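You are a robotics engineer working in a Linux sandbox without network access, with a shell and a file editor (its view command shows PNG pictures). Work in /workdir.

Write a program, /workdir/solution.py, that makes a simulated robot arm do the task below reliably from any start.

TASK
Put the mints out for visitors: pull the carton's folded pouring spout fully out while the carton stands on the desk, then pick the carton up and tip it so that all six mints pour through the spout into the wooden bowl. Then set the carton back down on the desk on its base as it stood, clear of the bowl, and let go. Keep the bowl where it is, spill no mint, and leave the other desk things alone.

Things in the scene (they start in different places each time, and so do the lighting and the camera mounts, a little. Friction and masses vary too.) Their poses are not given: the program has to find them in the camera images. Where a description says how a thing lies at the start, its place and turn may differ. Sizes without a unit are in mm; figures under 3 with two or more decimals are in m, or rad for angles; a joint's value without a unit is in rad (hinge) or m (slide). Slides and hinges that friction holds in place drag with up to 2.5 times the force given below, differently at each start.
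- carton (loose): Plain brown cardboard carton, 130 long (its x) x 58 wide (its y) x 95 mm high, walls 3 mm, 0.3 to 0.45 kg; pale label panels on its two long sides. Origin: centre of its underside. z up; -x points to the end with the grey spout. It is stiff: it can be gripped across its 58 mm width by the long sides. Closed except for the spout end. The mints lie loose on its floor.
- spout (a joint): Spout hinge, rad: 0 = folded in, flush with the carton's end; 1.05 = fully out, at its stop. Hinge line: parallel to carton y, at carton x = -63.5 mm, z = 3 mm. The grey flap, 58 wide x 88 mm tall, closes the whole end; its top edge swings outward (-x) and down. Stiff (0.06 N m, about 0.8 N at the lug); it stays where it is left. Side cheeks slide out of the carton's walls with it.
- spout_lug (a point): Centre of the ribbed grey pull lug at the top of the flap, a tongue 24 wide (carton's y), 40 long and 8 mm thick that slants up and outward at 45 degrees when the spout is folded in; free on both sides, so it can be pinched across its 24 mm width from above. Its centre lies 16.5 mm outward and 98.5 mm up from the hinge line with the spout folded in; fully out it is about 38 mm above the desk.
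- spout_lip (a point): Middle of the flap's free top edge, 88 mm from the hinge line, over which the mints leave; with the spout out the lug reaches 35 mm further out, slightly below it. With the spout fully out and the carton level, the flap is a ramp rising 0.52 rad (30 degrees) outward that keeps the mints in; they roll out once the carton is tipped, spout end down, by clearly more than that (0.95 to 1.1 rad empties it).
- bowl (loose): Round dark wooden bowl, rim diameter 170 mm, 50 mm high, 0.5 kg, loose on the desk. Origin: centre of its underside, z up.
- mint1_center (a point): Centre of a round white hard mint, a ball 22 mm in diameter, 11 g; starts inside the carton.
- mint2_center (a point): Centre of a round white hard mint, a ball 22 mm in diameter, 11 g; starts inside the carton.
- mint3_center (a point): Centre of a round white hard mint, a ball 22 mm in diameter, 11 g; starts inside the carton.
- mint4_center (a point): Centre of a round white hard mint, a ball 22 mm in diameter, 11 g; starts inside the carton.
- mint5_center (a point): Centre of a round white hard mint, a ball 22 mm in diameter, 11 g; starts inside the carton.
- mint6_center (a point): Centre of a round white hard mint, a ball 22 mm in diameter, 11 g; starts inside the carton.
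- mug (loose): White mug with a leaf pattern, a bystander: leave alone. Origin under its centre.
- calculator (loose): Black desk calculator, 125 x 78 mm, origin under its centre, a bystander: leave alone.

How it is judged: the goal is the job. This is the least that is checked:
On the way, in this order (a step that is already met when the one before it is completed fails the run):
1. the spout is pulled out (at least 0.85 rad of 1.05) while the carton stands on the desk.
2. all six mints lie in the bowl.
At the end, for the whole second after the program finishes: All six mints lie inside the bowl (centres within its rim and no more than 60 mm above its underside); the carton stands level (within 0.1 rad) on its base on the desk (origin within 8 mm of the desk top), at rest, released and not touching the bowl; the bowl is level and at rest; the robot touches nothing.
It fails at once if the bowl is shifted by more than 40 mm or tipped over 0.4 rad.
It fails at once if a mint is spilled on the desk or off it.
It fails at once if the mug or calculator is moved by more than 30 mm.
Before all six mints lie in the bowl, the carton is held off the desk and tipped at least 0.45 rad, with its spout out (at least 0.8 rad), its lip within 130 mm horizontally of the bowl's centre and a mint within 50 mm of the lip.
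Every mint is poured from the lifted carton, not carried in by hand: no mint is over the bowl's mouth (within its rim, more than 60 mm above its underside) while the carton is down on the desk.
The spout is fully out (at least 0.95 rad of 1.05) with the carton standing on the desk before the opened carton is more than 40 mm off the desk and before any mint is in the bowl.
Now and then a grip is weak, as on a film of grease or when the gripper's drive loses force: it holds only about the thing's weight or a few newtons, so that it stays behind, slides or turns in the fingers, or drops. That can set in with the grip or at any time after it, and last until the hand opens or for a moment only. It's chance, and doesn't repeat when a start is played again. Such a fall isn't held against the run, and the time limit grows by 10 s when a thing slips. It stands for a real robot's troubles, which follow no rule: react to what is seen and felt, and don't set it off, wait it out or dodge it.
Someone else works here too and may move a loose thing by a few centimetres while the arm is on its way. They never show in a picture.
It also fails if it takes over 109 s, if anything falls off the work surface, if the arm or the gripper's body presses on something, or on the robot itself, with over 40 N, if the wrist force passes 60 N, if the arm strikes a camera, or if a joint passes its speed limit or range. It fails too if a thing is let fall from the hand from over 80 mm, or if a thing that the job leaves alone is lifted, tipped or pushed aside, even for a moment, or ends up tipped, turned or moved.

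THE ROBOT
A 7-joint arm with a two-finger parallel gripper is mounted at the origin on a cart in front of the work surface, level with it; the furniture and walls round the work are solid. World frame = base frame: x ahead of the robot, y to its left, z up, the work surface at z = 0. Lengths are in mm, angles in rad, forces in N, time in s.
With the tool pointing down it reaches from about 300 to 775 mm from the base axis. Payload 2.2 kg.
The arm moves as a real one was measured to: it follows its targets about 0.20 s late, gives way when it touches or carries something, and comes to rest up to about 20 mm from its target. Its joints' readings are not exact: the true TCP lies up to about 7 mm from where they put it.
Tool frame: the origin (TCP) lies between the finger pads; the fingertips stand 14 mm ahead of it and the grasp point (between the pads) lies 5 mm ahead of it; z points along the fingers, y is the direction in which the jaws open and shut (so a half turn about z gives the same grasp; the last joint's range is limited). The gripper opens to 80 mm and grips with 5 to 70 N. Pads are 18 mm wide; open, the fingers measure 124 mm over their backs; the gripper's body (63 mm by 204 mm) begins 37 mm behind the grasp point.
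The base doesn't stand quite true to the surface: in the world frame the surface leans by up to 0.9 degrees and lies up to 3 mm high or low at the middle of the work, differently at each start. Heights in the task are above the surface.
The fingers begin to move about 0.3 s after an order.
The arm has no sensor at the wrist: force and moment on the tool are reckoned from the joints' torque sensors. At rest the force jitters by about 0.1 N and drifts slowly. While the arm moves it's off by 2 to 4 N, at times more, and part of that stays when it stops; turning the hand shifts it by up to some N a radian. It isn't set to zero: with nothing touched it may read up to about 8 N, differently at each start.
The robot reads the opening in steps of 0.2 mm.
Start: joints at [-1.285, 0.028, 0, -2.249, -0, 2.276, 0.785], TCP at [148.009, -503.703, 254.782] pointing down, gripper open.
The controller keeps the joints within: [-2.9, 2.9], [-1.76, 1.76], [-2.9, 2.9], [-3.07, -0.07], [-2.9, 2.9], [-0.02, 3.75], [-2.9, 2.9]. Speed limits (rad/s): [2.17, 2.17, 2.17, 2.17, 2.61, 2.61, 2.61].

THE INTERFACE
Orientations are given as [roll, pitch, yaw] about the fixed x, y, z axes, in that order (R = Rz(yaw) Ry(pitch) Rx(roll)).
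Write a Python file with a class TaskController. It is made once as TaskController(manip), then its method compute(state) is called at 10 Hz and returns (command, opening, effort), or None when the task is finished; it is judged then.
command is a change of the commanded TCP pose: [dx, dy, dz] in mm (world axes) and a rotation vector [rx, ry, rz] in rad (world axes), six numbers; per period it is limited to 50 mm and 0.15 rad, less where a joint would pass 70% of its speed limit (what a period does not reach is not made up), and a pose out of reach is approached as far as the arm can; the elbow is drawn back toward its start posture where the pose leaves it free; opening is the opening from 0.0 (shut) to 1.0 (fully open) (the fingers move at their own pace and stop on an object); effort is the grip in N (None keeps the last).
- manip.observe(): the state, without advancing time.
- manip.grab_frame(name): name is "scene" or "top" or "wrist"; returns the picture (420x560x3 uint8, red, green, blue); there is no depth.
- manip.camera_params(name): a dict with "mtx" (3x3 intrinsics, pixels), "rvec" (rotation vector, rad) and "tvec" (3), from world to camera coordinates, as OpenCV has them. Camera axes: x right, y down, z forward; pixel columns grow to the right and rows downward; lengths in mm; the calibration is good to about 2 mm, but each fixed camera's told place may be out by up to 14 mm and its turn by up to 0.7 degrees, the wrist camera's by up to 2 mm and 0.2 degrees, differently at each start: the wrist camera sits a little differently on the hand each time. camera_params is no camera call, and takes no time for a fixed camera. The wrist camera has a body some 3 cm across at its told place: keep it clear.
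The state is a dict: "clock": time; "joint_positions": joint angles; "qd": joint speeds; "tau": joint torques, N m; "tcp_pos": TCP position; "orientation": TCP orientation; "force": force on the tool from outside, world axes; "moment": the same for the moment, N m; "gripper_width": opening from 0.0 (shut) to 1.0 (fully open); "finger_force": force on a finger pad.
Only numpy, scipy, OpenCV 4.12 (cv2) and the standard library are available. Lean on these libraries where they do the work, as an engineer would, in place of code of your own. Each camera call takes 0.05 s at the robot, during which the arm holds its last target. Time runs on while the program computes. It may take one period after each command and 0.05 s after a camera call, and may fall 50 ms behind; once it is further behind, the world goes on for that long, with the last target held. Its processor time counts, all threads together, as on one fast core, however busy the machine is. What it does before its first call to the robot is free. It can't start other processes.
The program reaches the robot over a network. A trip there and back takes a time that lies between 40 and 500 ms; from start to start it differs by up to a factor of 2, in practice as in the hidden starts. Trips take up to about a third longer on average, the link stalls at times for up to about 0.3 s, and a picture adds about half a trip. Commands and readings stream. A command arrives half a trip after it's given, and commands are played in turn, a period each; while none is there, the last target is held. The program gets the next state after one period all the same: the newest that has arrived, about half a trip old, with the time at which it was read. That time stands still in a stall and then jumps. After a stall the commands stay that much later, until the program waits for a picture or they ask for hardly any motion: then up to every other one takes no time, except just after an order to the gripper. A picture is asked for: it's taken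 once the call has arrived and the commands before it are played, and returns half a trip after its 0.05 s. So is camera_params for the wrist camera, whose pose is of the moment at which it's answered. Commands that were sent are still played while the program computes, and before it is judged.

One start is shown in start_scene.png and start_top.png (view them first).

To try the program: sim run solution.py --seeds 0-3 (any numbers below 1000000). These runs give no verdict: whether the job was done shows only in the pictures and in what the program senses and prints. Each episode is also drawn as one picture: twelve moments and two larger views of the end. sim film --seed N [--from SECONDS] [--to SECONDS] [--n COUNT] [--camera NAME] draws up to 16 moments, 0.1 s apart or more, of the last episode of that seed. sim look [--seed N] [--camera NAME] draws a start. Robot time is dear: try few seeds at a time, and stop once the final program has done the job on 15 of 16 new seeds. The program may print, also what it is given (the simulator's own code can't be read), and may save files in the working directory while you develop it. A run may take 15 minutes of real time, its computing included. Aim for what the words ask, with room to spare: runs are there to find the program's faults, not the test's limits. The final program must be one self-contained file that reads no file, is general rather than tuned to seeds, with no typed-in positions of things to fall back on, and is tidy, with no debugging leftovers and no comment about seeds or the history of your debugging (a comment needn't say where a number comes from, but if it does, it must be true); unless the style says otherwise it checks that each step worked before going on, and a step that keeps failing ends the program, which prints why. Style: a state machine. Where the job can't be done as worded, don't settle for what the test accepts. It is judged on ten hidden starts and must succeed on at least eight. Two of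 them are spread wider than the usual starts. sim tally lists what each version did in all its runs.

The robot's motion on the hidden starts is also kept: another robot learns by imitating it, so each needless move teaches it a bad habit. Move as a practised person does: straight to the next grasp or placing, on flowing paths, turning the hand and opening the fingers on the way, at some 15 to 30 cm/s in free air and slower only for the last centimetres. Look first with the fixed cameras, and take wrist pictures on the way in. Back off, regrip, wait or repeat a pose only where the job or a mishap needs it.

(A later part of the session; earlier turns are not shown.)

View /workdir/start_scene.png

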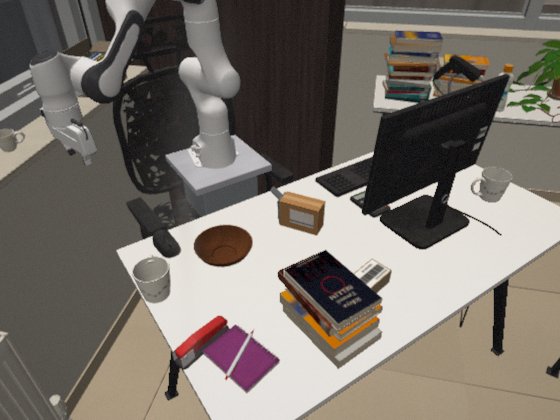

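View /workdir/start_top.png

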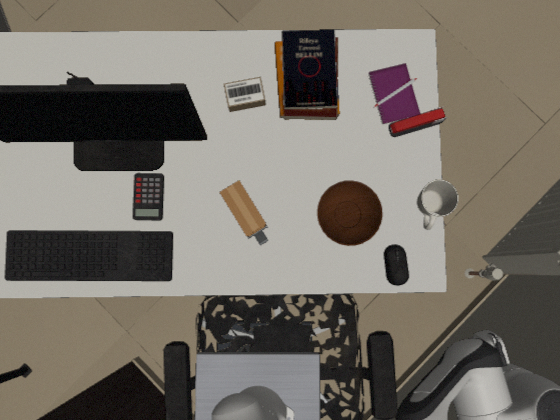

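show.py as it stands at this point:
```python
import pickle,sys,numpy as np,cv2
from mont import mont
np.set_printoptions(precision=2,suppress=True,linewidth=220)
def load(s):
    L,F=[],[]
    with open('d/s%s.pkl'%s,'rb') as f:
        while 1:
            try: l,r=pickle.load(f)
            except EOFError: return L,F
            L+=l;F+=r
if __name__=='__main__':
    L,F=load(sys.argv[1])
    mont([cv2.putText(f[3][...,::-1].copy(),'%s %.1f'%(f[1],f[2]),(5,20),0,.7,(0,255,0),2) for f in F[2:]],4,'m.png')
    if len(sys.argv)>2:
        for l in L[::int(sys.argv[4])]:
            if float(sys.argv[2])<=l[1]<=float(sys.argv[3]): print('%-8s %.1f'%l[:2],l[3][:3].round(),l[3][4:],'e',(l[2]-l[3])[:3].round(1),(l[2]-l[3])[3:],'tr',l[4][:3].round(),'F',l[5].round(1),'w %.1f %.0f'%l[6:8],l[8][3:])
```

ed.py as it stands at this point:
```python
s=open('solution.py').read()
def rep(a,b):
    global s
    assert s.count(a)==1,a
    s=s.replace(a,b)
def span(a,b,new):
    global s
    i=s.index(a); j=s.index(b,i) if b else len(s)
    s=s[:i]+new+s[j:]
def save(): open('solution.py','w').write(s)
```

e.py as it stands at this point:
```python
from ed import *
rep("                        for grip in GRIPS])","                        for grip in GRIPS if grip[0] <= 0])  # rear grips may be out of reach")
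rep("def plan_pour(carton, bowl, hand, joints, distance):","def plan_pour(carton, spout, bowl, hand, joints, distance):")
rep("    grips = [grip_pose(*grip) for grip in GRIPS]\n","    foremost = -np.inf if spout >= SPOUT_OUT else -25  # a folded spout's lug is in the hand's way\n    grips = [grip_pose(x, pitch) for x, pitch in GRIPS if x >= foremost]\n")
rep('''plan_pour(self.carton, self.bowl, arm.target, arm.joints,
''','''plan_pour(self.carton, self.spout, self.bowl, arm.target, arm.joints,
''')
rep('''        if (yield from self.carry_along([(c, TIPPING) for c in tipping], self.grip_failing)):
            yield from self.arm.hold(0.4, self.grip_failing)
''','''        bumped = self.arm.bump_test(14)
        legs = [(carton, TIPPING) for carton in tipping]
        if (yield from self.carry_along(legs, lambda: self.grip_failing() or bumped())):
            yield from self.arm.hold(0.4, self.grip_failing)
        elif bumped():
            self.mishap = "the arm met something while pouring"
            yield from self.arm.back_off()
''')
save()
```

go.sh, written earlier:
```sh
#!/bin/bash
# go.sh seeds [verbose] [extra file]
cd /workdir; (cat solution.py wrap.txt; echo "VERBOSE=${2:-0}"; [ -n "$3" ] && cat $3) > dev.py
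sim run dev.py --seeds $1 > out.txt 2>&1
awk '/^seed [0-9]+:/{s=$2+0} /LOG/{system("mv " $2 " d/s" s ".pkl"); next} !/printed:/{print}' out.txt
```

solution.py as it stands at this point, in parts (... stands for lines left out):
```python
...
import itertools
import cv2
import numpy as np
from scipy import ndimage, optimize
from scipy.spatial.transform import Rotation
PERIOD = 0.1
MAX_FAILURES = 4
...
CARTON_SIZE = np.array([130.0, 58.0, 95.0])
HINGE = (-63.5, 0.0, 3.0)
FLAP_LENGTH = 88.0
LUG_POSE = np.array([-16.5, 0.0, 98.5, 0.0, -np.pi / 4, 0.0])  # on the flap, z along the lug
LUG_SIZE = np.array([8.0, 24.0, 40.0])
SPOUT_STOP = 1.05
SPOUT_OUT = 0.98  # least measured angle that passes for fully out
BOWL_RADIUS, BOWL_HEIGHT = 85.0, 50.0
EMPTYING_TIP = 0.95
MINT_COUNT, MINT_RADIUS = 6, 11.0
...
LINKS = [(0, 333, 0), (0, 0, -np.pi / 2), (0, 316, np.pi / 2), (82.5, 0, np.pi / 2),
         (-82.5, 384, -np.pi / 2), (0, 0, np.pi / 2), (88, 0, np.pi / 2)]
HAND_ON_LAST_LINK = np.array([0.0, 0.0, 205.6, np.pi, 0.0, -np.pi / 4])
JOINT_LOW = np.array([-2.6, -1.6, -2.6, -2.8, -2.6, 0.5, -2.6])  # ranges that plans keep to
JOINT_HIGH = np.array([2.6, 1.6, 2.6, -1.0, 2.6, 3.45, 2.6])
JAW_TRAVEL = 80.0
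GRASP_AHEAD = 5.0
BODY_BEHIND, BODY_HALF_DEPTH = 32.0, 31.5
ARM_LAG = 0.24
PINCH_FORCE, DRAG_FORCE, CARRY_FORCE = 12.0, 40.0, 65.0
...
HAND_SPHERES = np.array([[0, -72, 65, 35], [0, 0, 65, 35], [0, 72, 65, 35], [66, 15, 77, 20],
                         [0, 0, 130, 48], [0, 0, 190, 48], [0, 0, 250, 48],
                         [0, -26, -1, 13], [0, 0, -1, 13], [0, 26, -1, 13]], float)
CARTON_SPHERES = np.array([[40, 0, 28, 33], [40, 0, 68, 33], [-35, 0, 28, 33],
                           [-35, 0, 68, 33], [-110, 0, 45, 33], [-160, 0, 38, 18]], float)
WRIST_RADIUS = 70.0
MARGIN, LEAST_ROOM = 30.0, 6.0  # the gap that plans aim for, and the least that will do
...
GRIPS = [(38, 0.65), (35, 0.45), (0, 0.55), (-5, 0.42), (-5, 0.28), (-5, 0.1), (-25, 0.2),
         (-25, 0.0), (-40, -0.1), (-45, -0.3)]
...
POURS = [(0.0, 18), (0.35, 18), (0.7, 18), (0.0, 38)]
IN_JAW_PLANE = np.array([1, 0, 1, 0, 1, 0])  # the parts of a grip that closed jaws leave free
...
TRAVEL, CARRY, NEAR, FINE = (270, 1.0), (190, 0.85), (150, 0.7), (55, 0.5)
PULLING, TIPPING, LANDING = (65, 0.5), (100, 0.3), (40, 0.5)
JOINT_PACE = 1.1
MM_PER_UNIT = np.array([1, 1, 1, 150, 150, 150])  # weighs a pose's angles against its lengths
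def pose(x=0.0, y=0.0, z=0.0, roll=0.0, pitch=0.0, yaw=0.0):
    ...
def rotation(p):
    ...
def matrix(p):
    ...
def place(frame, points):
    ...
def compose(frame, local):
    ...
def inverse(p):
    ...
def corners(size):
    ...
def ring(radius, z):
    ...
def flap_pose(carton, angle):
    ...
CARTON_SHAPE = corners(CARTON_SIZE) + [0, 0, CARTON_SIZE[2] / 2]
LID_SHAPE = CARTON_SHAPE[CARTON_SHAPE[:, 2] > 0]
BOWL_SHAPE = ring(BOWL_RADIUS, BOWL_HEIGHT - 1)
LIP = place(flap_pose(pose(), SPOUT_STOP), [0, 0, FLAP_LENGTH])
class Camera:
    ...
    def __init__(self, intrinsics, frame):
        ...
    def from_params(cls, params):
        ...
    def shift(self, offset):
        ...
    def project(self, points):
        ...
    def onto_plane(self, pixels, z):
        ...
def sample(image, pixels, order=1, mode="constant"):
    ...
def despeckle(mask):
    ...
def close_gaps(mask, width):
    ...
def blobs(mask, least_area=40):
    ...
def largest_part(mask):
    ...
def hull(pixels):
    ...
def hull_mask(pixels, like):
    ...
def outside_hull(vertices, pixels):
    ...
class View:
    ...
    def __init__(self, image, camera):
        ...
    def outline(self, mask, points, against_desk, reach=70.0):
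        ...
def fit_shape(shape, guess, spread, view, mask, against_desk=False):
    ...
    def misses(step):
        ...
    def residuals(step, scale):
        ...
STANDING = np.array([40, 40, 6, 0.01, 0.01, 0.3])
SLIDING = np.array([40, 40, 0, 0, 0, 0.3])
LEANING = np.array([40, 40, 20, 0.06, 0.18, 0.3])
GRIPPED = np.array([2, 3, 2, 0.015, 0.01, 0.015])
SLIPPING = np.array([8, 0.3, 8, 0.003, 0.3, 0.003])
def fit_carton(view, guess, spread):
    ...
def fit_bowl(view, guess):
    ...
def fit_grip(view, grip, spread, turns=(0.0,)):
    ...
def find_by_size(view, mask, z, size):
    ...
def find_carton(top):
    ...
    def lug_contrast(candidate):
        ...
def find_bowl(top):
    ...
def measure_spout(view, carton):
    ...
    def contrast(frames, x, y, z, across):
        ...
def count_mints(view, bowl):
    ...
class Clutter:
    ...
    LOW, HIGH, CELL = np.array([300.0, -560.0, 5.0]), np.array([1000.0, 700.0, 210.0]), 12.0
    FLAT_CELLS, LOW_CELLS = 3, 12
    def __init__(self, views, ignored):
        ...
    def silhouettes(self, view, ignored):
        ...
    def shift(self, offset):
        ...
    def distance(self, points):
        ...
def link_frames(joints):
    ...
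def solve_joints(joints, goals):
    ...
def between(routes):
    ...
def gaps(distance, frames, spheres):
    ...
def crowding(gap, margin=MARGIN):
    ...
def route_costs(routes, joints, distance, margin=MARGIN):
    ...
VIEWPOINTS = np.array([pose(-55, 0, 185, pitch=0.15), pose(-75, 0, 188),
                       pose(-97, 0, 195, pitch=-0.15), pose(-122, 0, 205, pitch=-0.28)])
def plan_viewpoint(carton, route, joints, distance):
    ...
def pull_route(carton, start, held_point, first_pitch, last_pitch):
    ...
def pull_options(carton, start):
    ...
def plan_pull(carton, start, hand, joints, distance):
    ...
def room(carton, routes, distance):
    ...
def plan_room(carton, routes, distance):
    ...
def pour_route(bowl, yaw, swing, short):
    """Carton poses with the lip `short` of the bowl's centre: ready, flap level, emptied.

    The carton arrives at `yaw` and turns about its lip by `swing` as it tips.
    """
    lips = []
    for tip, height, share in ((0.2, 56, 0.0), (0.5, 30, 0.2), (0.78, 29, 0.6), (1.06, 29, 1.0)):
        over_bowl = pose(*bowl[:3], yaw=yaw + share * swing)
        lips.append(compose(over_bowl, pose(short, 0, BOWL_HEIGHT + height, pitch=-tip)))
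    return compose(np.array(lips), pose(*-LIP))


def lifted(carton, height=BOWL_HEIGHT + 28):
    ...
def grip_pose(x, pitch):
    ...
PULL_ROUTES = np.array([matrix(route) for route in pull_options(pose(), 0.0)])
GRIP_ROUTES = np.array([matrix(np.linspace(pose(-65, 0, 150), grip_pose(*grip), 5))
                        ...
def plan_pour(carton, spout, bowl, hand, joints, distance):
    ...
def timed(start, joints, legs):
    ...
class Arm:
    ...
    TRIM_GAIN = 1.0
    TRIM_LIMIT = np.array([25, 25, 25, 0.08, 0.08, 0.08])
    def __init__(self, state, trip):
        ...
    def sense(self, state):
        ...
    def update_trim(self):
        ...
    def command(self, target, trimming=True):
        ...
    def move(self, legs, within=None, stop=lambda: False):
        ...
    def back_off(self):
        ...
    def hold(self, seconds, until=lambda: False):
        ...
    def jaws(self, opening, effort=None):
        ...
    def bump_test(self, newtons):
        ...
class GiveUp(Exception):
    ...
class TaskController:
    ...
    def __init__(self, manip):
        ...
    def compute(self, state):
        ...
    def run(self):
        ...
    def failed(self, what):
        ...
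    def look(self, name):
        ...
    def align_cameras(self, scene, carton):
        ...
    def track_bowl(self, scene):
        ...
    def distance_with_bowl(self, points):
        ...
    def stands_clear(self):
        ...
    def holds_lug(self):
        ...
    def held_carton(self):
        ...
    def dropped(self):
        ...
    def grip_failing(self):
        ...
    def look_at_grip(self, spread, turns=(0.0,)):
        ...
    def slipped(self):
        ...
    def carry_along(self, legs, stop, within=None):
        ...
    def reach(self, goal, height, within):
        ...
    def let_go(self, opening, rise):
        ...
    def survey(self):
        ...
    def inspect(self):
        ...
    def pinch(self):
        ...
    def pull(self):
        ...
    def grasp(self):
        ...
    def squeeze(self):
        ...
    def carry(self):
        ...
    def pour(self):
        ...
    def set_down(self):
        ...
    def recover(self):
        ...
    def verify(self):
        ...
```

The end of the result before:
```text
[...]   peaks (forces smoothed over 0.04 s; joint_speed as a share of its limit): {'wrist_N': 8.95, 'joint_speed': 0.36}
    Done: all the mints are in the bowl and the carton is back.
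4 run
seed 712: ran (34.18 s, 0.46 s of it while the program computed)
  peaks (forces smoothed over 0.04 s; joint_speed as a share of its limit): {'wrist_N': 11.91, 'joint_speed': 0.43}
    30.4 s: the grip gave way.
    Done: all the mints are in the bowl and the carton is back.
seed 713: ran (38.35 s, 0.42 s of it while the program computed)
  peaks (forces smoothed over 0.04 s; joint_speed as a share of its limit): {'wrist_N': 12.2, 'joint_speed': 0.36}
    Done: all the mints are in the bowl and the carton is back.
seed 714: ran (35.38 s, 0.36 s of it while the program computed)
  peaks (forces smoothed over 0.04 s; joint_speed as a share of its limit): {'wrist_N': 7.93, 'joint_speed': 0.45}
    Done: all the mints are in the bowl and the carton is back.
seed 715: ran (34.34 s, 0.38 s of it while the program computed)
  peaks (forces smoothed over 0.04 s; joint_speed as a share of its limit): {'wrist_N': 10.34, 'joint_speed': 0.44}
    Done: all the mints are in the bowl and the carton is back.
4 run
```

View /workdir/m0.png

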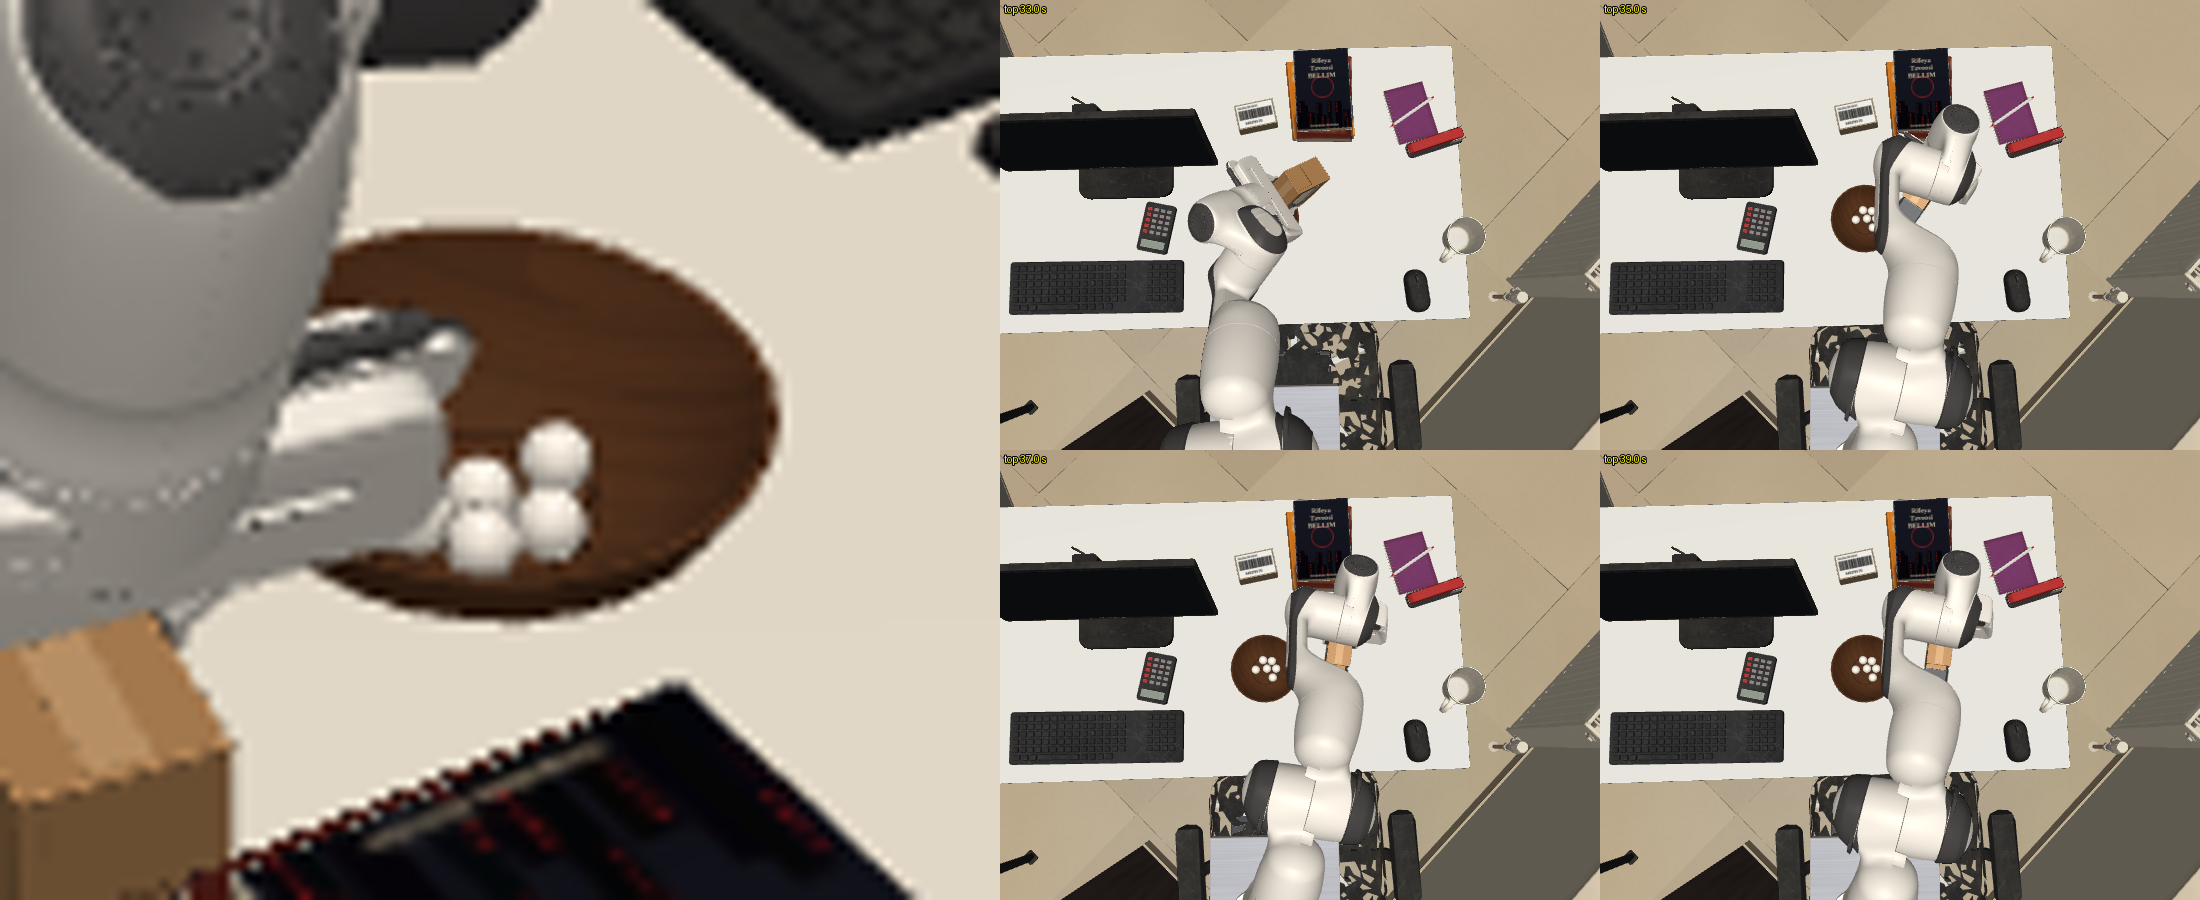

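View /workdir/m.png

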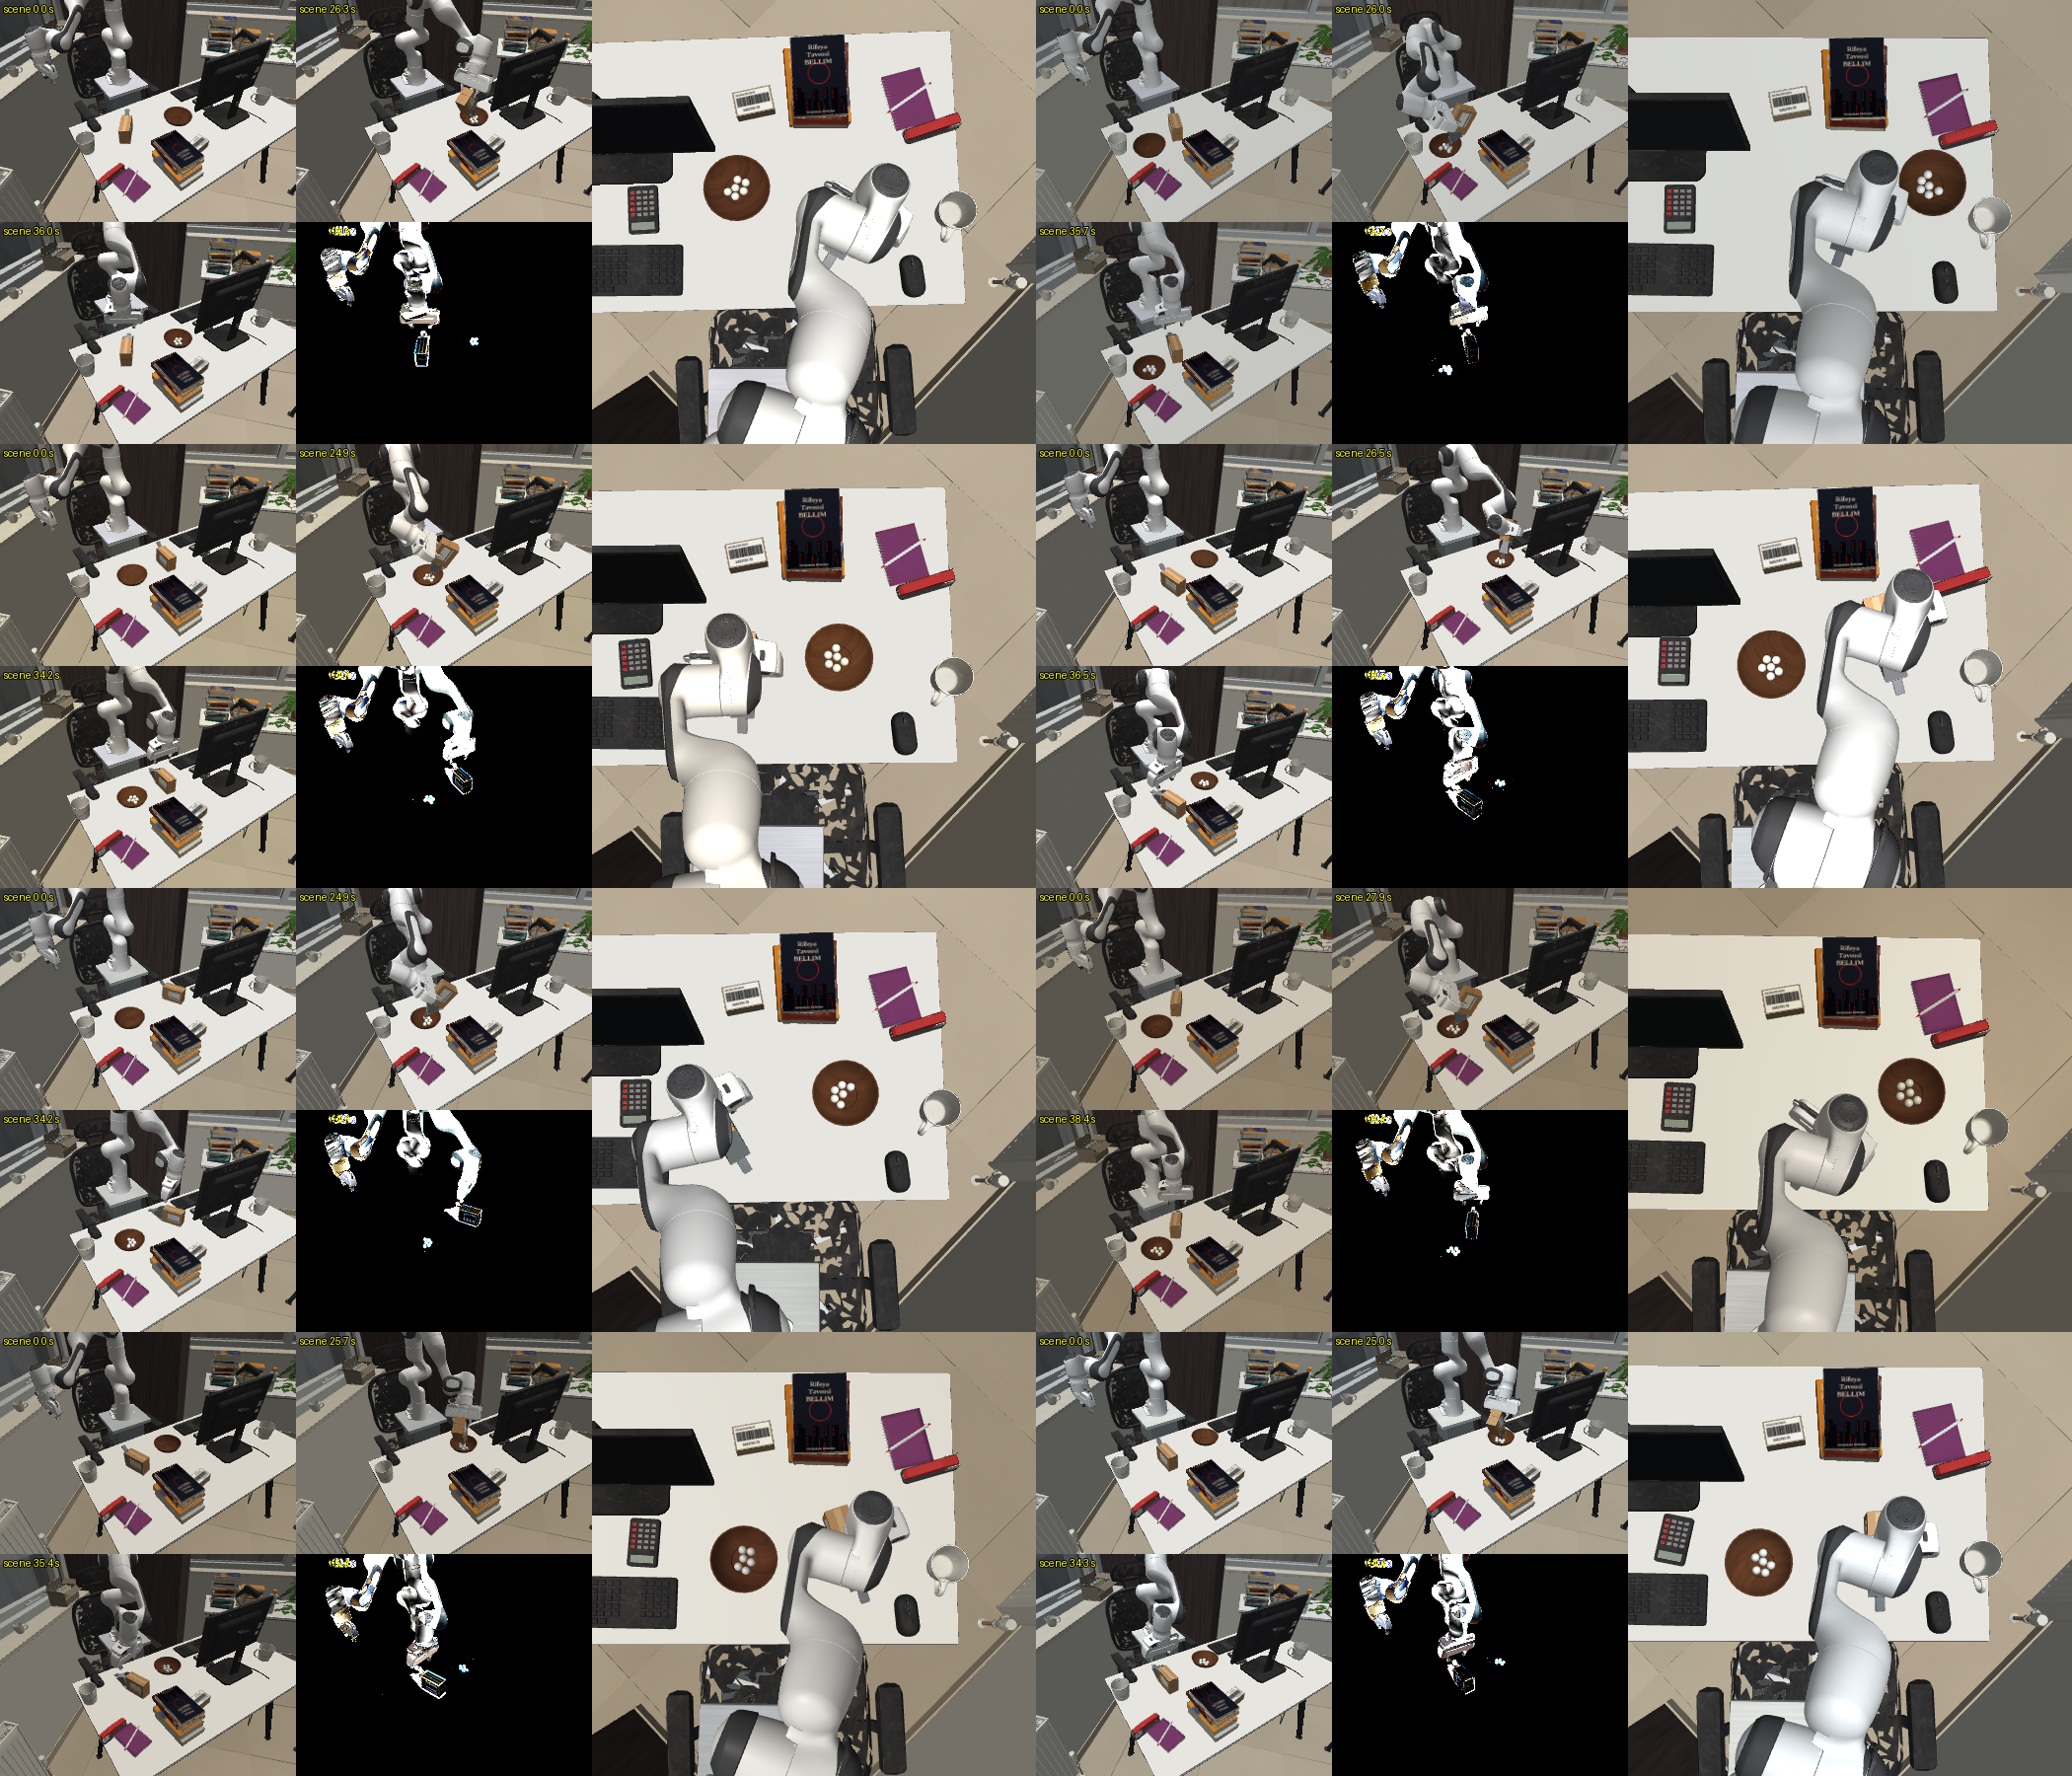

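```bash
cd /workdir && md5sum solution.py; sim tally; grep -n -i -E "seed|debug|open\(|pickle|TODO" solution.py; grep -n "print(" solution.py; wc -l solution.py
```

```text
744d770c012f5a44938ee4544f93f34c  solution.py
versions 1-12: 57 runs
version 13, solution.py: 8 runs, on seeds 300-307; peak wrist force 13 N, highest fall 78 mm, largest shift of a thing to be left alone 0 mm
version 14, dev.py: 2 runs, on seeds 301-302; peak wrist force 12 N, highest fall 69 mm, largest shift of a thing to be left alone 0 mm
version 15, solution.py: 4 runs, on seeds 400-403; peak wrist force 12 N, highest fall 62 mm, largest shift of a thing to be left alone 0 mm
version 16, dev.py: 2 runs, on seeds 400,402; peak wrist force 11 N, highest fall 0 mm, largest shift of a thing to be left alone 0 mm
version 17, solution.py: 8 runs, on seeds 500-507; peak wrist force 12 N, highest fall 72 mm, largest shift of a thing to be left alone 0 mm
version 18, dev.py: 5 runs, on seeds 500,502-505; peak wrist force 1 N, highest fall 0 mm, largest shift of a thing to be left alone 0 mm
version 19, dev.py: 1 runs, on seeds 502; peak wrist force 5 N, highest fall 0 mm, largest shift of a thing to be left alone 0 mm
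version 20, dev.py: 3 runs, on seeds 500,502,504; peak wrist force 9 N, highest fall 80 mm, largest shift of a thing to be left alone 0 mm
version 21, solution.py: 8 runs, on seeds 600-607; peak wrist force 12 N, highest fall 80 mm, largest shift of a thing to be left alone 0 mm
version 22, dev.py: 1 runs, on seeds 602; peak wrist force 0 N, highest fall 0 mm, largest shift of a thing to be left alone 0 mm
version 23, dev.py: 3 runs, on seeds 2,9,602; peak wrist force 12 N, highest fall 78 mm, largest shift of a thing to be left alone 0 mm
version 24, solution.py as it stands: 16 runs, on seeds 700-715; peak wrist force 12 N, highest fall 81 mm, largest shift of a thing to be left alone 0 mm
732:            print(f"Stopped: {reason}.")
740:        print(f"{self.arm.clock:.1f} s: {what}.")
1031:            print("Done: all the mints are in the bowl and the carton is back.")
1033:            print(f"Done: the carton is emptied and back; the partly hidden bowl shows {count}.")
1038 solution.py
```

```bash
cd /workdir && sim tally --help | head -20; cat > t21.py <<'EOF'
from solution import *
from show import load
import sys
TIP=place(compose(flap_pose(pose(),1.05),LUG_POSE),corners(LUG_SIZE))
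for s in sys.argv[1:]:
    L,F=load(s); f=[f for f in F if f[1]=='pour'][-1]; g,b=f[9],f[8]; o=[]; rim=[]; lug=[]
    for i,l in enumerate([l for l in L if l[0] in('carry','pour','set_down')]):
        c=compose(l[2],inverse(g))
        if -c[4]<.1: continue
        if l[0]=='pour' and i%4==0: o.append('%.2f:%d'%(-c[4],place(c,LIP)[2]-b[2]))
        U=place(c,np.vstack([place(flap_pose(pose(),1.05),[[-1.5,y,z] for y in(-29,0,29) for z in range(-3,89,2)]),TIP,[[x,y,0] for y in(-29,0,29) for x in range(-65,0,3)]]))-b[:3]
        rim.append(np.hypot(np.hypot(U[:,0],U[:,1])-83,U[:,2]-50).min()); lug.append(place(c,TIP)[:,2].min()-b[2])
    print(s,' '.join(o),'| rim gap %.0f lug z %.0f'%(min(rim),min(lug)))
EOF
python3 t21.py 500 502 504 2 9 602 301 302; sim film --seed 710 --from 21.6 --to 24.6 --n 16 --camera scene | cut -d' ' -f2 > p.txt; python3 - <<'EOF'
import cv2,numpy as np
a=cv2.imread(open('p.txt').read().strip())
T=[cv2.resize(a[r*225+85:r*225+150,c*300+105:c*300+175],None,fx=6,fy=6,interpolation=2) for r in range(4) for c in range(4)]
cv2.imwrite('m.png',np.vstack([np.hstack(T[i:i+4]) for i in range(0,16,4)]))
EOF
```

View /workdir/m.png

```text
usage: sim tally [-h] [program]

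positional arguments:
  program

options:
  -h, --help  show this help message and exit
500 0.18:100 0.19:100 0.24:96 0.35:89 0.46:82 0.58:80 0.70:79 0.83:79 0.96:77 1.04:78 | rim gap 22 lug z 38
502 0.20:100 0.20:101 0.26:98 0.38:89 0.50:82 0.62:80 0.75:80 0.87:78 0.99:77 | rim gap 23 lug z 37
504 0.19:98 0.20:98 0.23:98 0.34:91 0.45:83 0.58:79 0.71:79 0.83:79 0.96:77 1.03:77 | rim gap 25 lug z 37
2 0.20:101 0.20:101 0.22:99 0.32:87 0.43:82 0.54:79 0.66:79 0.78:79 0.91:77 1.01:77 | rim gap 23 lug z 37
9 0.20:97 0.20:98 0.23:99 0.34:93 0.44:86 0.53:81 0.62:79 0.71:79 0.80:79 0.89:77 0.98:77 1.04:77 | rim gap 24 lug z 38
602 0.21:98 0.21:101 0.30:97 0.41:89 0.54:82 0.66:79 0.78:77 0.90:77 1.01:83 | rim gap 24 lug z 38
301 0.20:102 0.21:101 0.29:94 0.41:85 0.54:78 0.67:78 0.80:79 0.92:78 1.03:78 | rim gap 21 lug z 38
302 0.19:103 0.19:103 0.20:102 0.29:96 0.40:85 0.53:78 0.66:77 0.78:77 0.91:77 1.02:76 | rim gap 20 lug z 36
```

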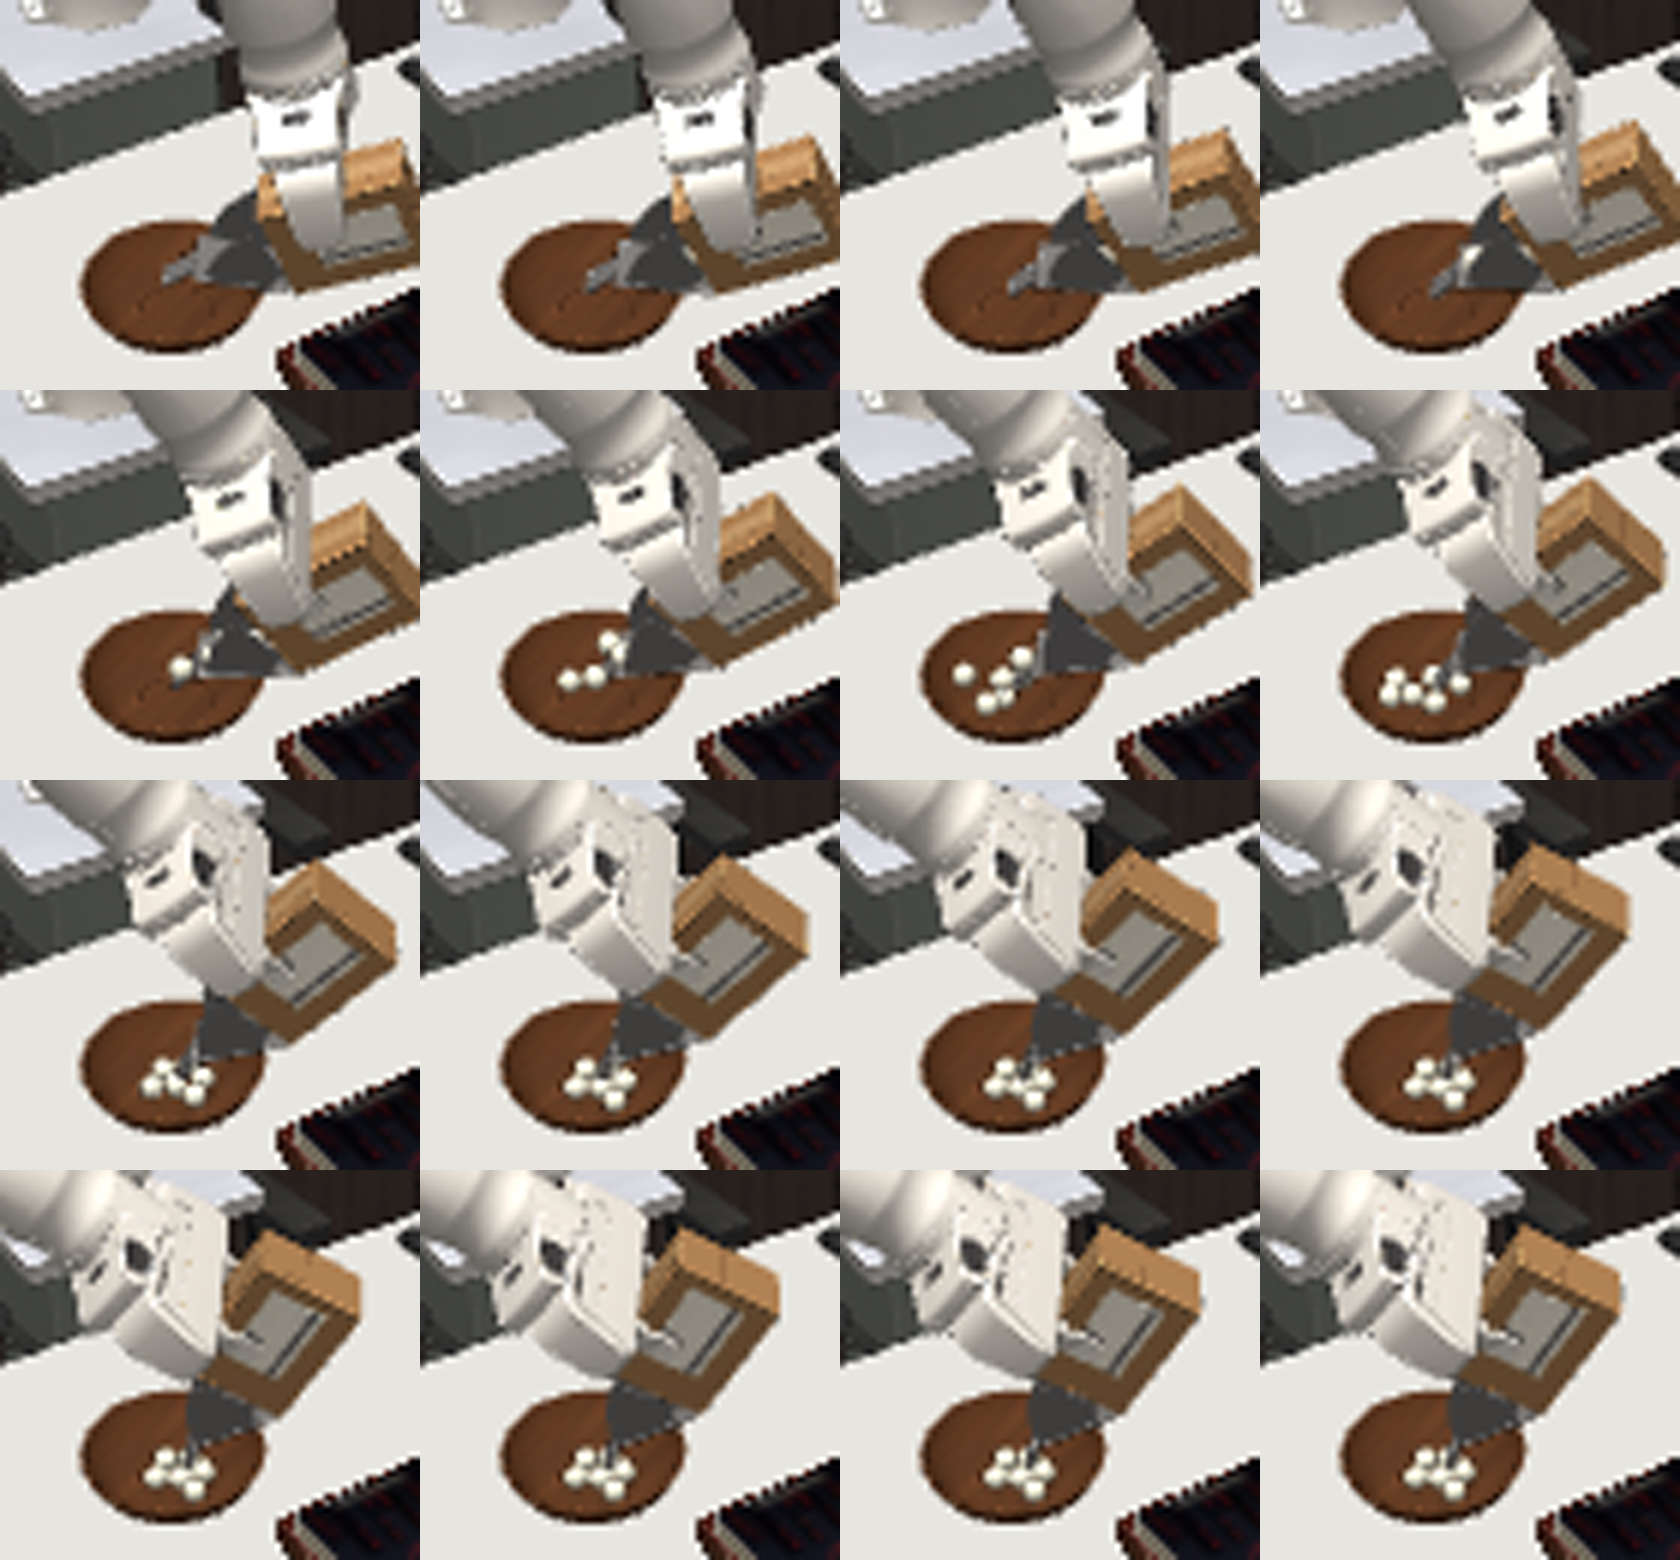

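```bash
cd /workdir && grep -n "for tip, height, share" solution.py && cp solution.py v_700.py && cat > e.py <<'EOF'
from ed import *
rep("((0.2, 56, 0.0), (0.5, 30, 0.2), (0.78, 29, 0.6), (1.06, 29, 1.0))","((0.2, 54, 0.0), (0.5, 18, 0.2), (0.7, 15, 0.5), (1.06, 27, 1.0))")
rep('''centre: ready, flap level, emptied.

    The carton arrives at `yaw` and turns about its lip by `swing` as it tips.
''','''centre, from ready to emptied.

    The carton arrives at `yaw` and turns about its lip by `swing` as it tips. The lip is lowest
    while the mints roll out, then rises to keep the lug above them.
''')
save()
EOF
python3 e.py; ./go.sh 500,502,504 0 | grep -e seed -e peaks -e " s: " -e Done | grep -v drawn; python3 t21.py 500 502 504; sim tally | tail -2
```

```text
534:    for tip, height, share in ((0.2, 56, 0.0), (0.5, 30, 0.2), (0.78, 29, 0.6), (1.06, 29, 1.0)):
seed 500: ran (34.99 s, 0.33 s of it while the program computed)
  peaks (forces smoothed over 0.04 s; joint_speed as a share of its limit): {'wrist_N': 5.38, 'joint_speed': 0.49}
    Done: all the mints are in the bowl and the carton is back.
seed 502: ran (38.03 s, 0.43 s of it while the program computed)
  peaks (forces smoothed over 0.04 s; joint_speed as a share of its limit): {'wrist_N': 9.0, 'joint_speed': 0.47}
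    Done: all the mints are in the bowl and the carton is back.
seed 504: ran (34.46 s, 0.39 s of it while the program computed)
  peaks (forces smoothed over 0.04 s; joint_speed as a share of its limit): {'wrist_N': 7.42, 'joint_speed': 0.45}
    Done: all the mints are in the bowl and the carton is back.
500 0.18:98 0.19:98 0.24:92 0.35:81 0.46:71 0.58:67 0.71:67 0.83:69 0.96:73 1.04:76 | rim gap 16 lug z 30
502 0.21:95 0.21:96 0.24:94 0.36:84 0.47:74 0.59:70 0.71:69 0.85:70 0.97:73 1.04:77 | rim gap 17 lug z 31
504 0.19:97 0.20:97 0.23:95 0.34:83 0.46:72 0.58:67 0.71:66 0.84:69 0.96:72 1.04:75 | rim gap 16 lug z 30
version 25, dev.py: 3 runs, on seeds 500,502,504; peak wrist force 9 N, highest fall 51 mm, largest shift of a thing to be left alone 0 mm
The program as it stands hasn't run.
```

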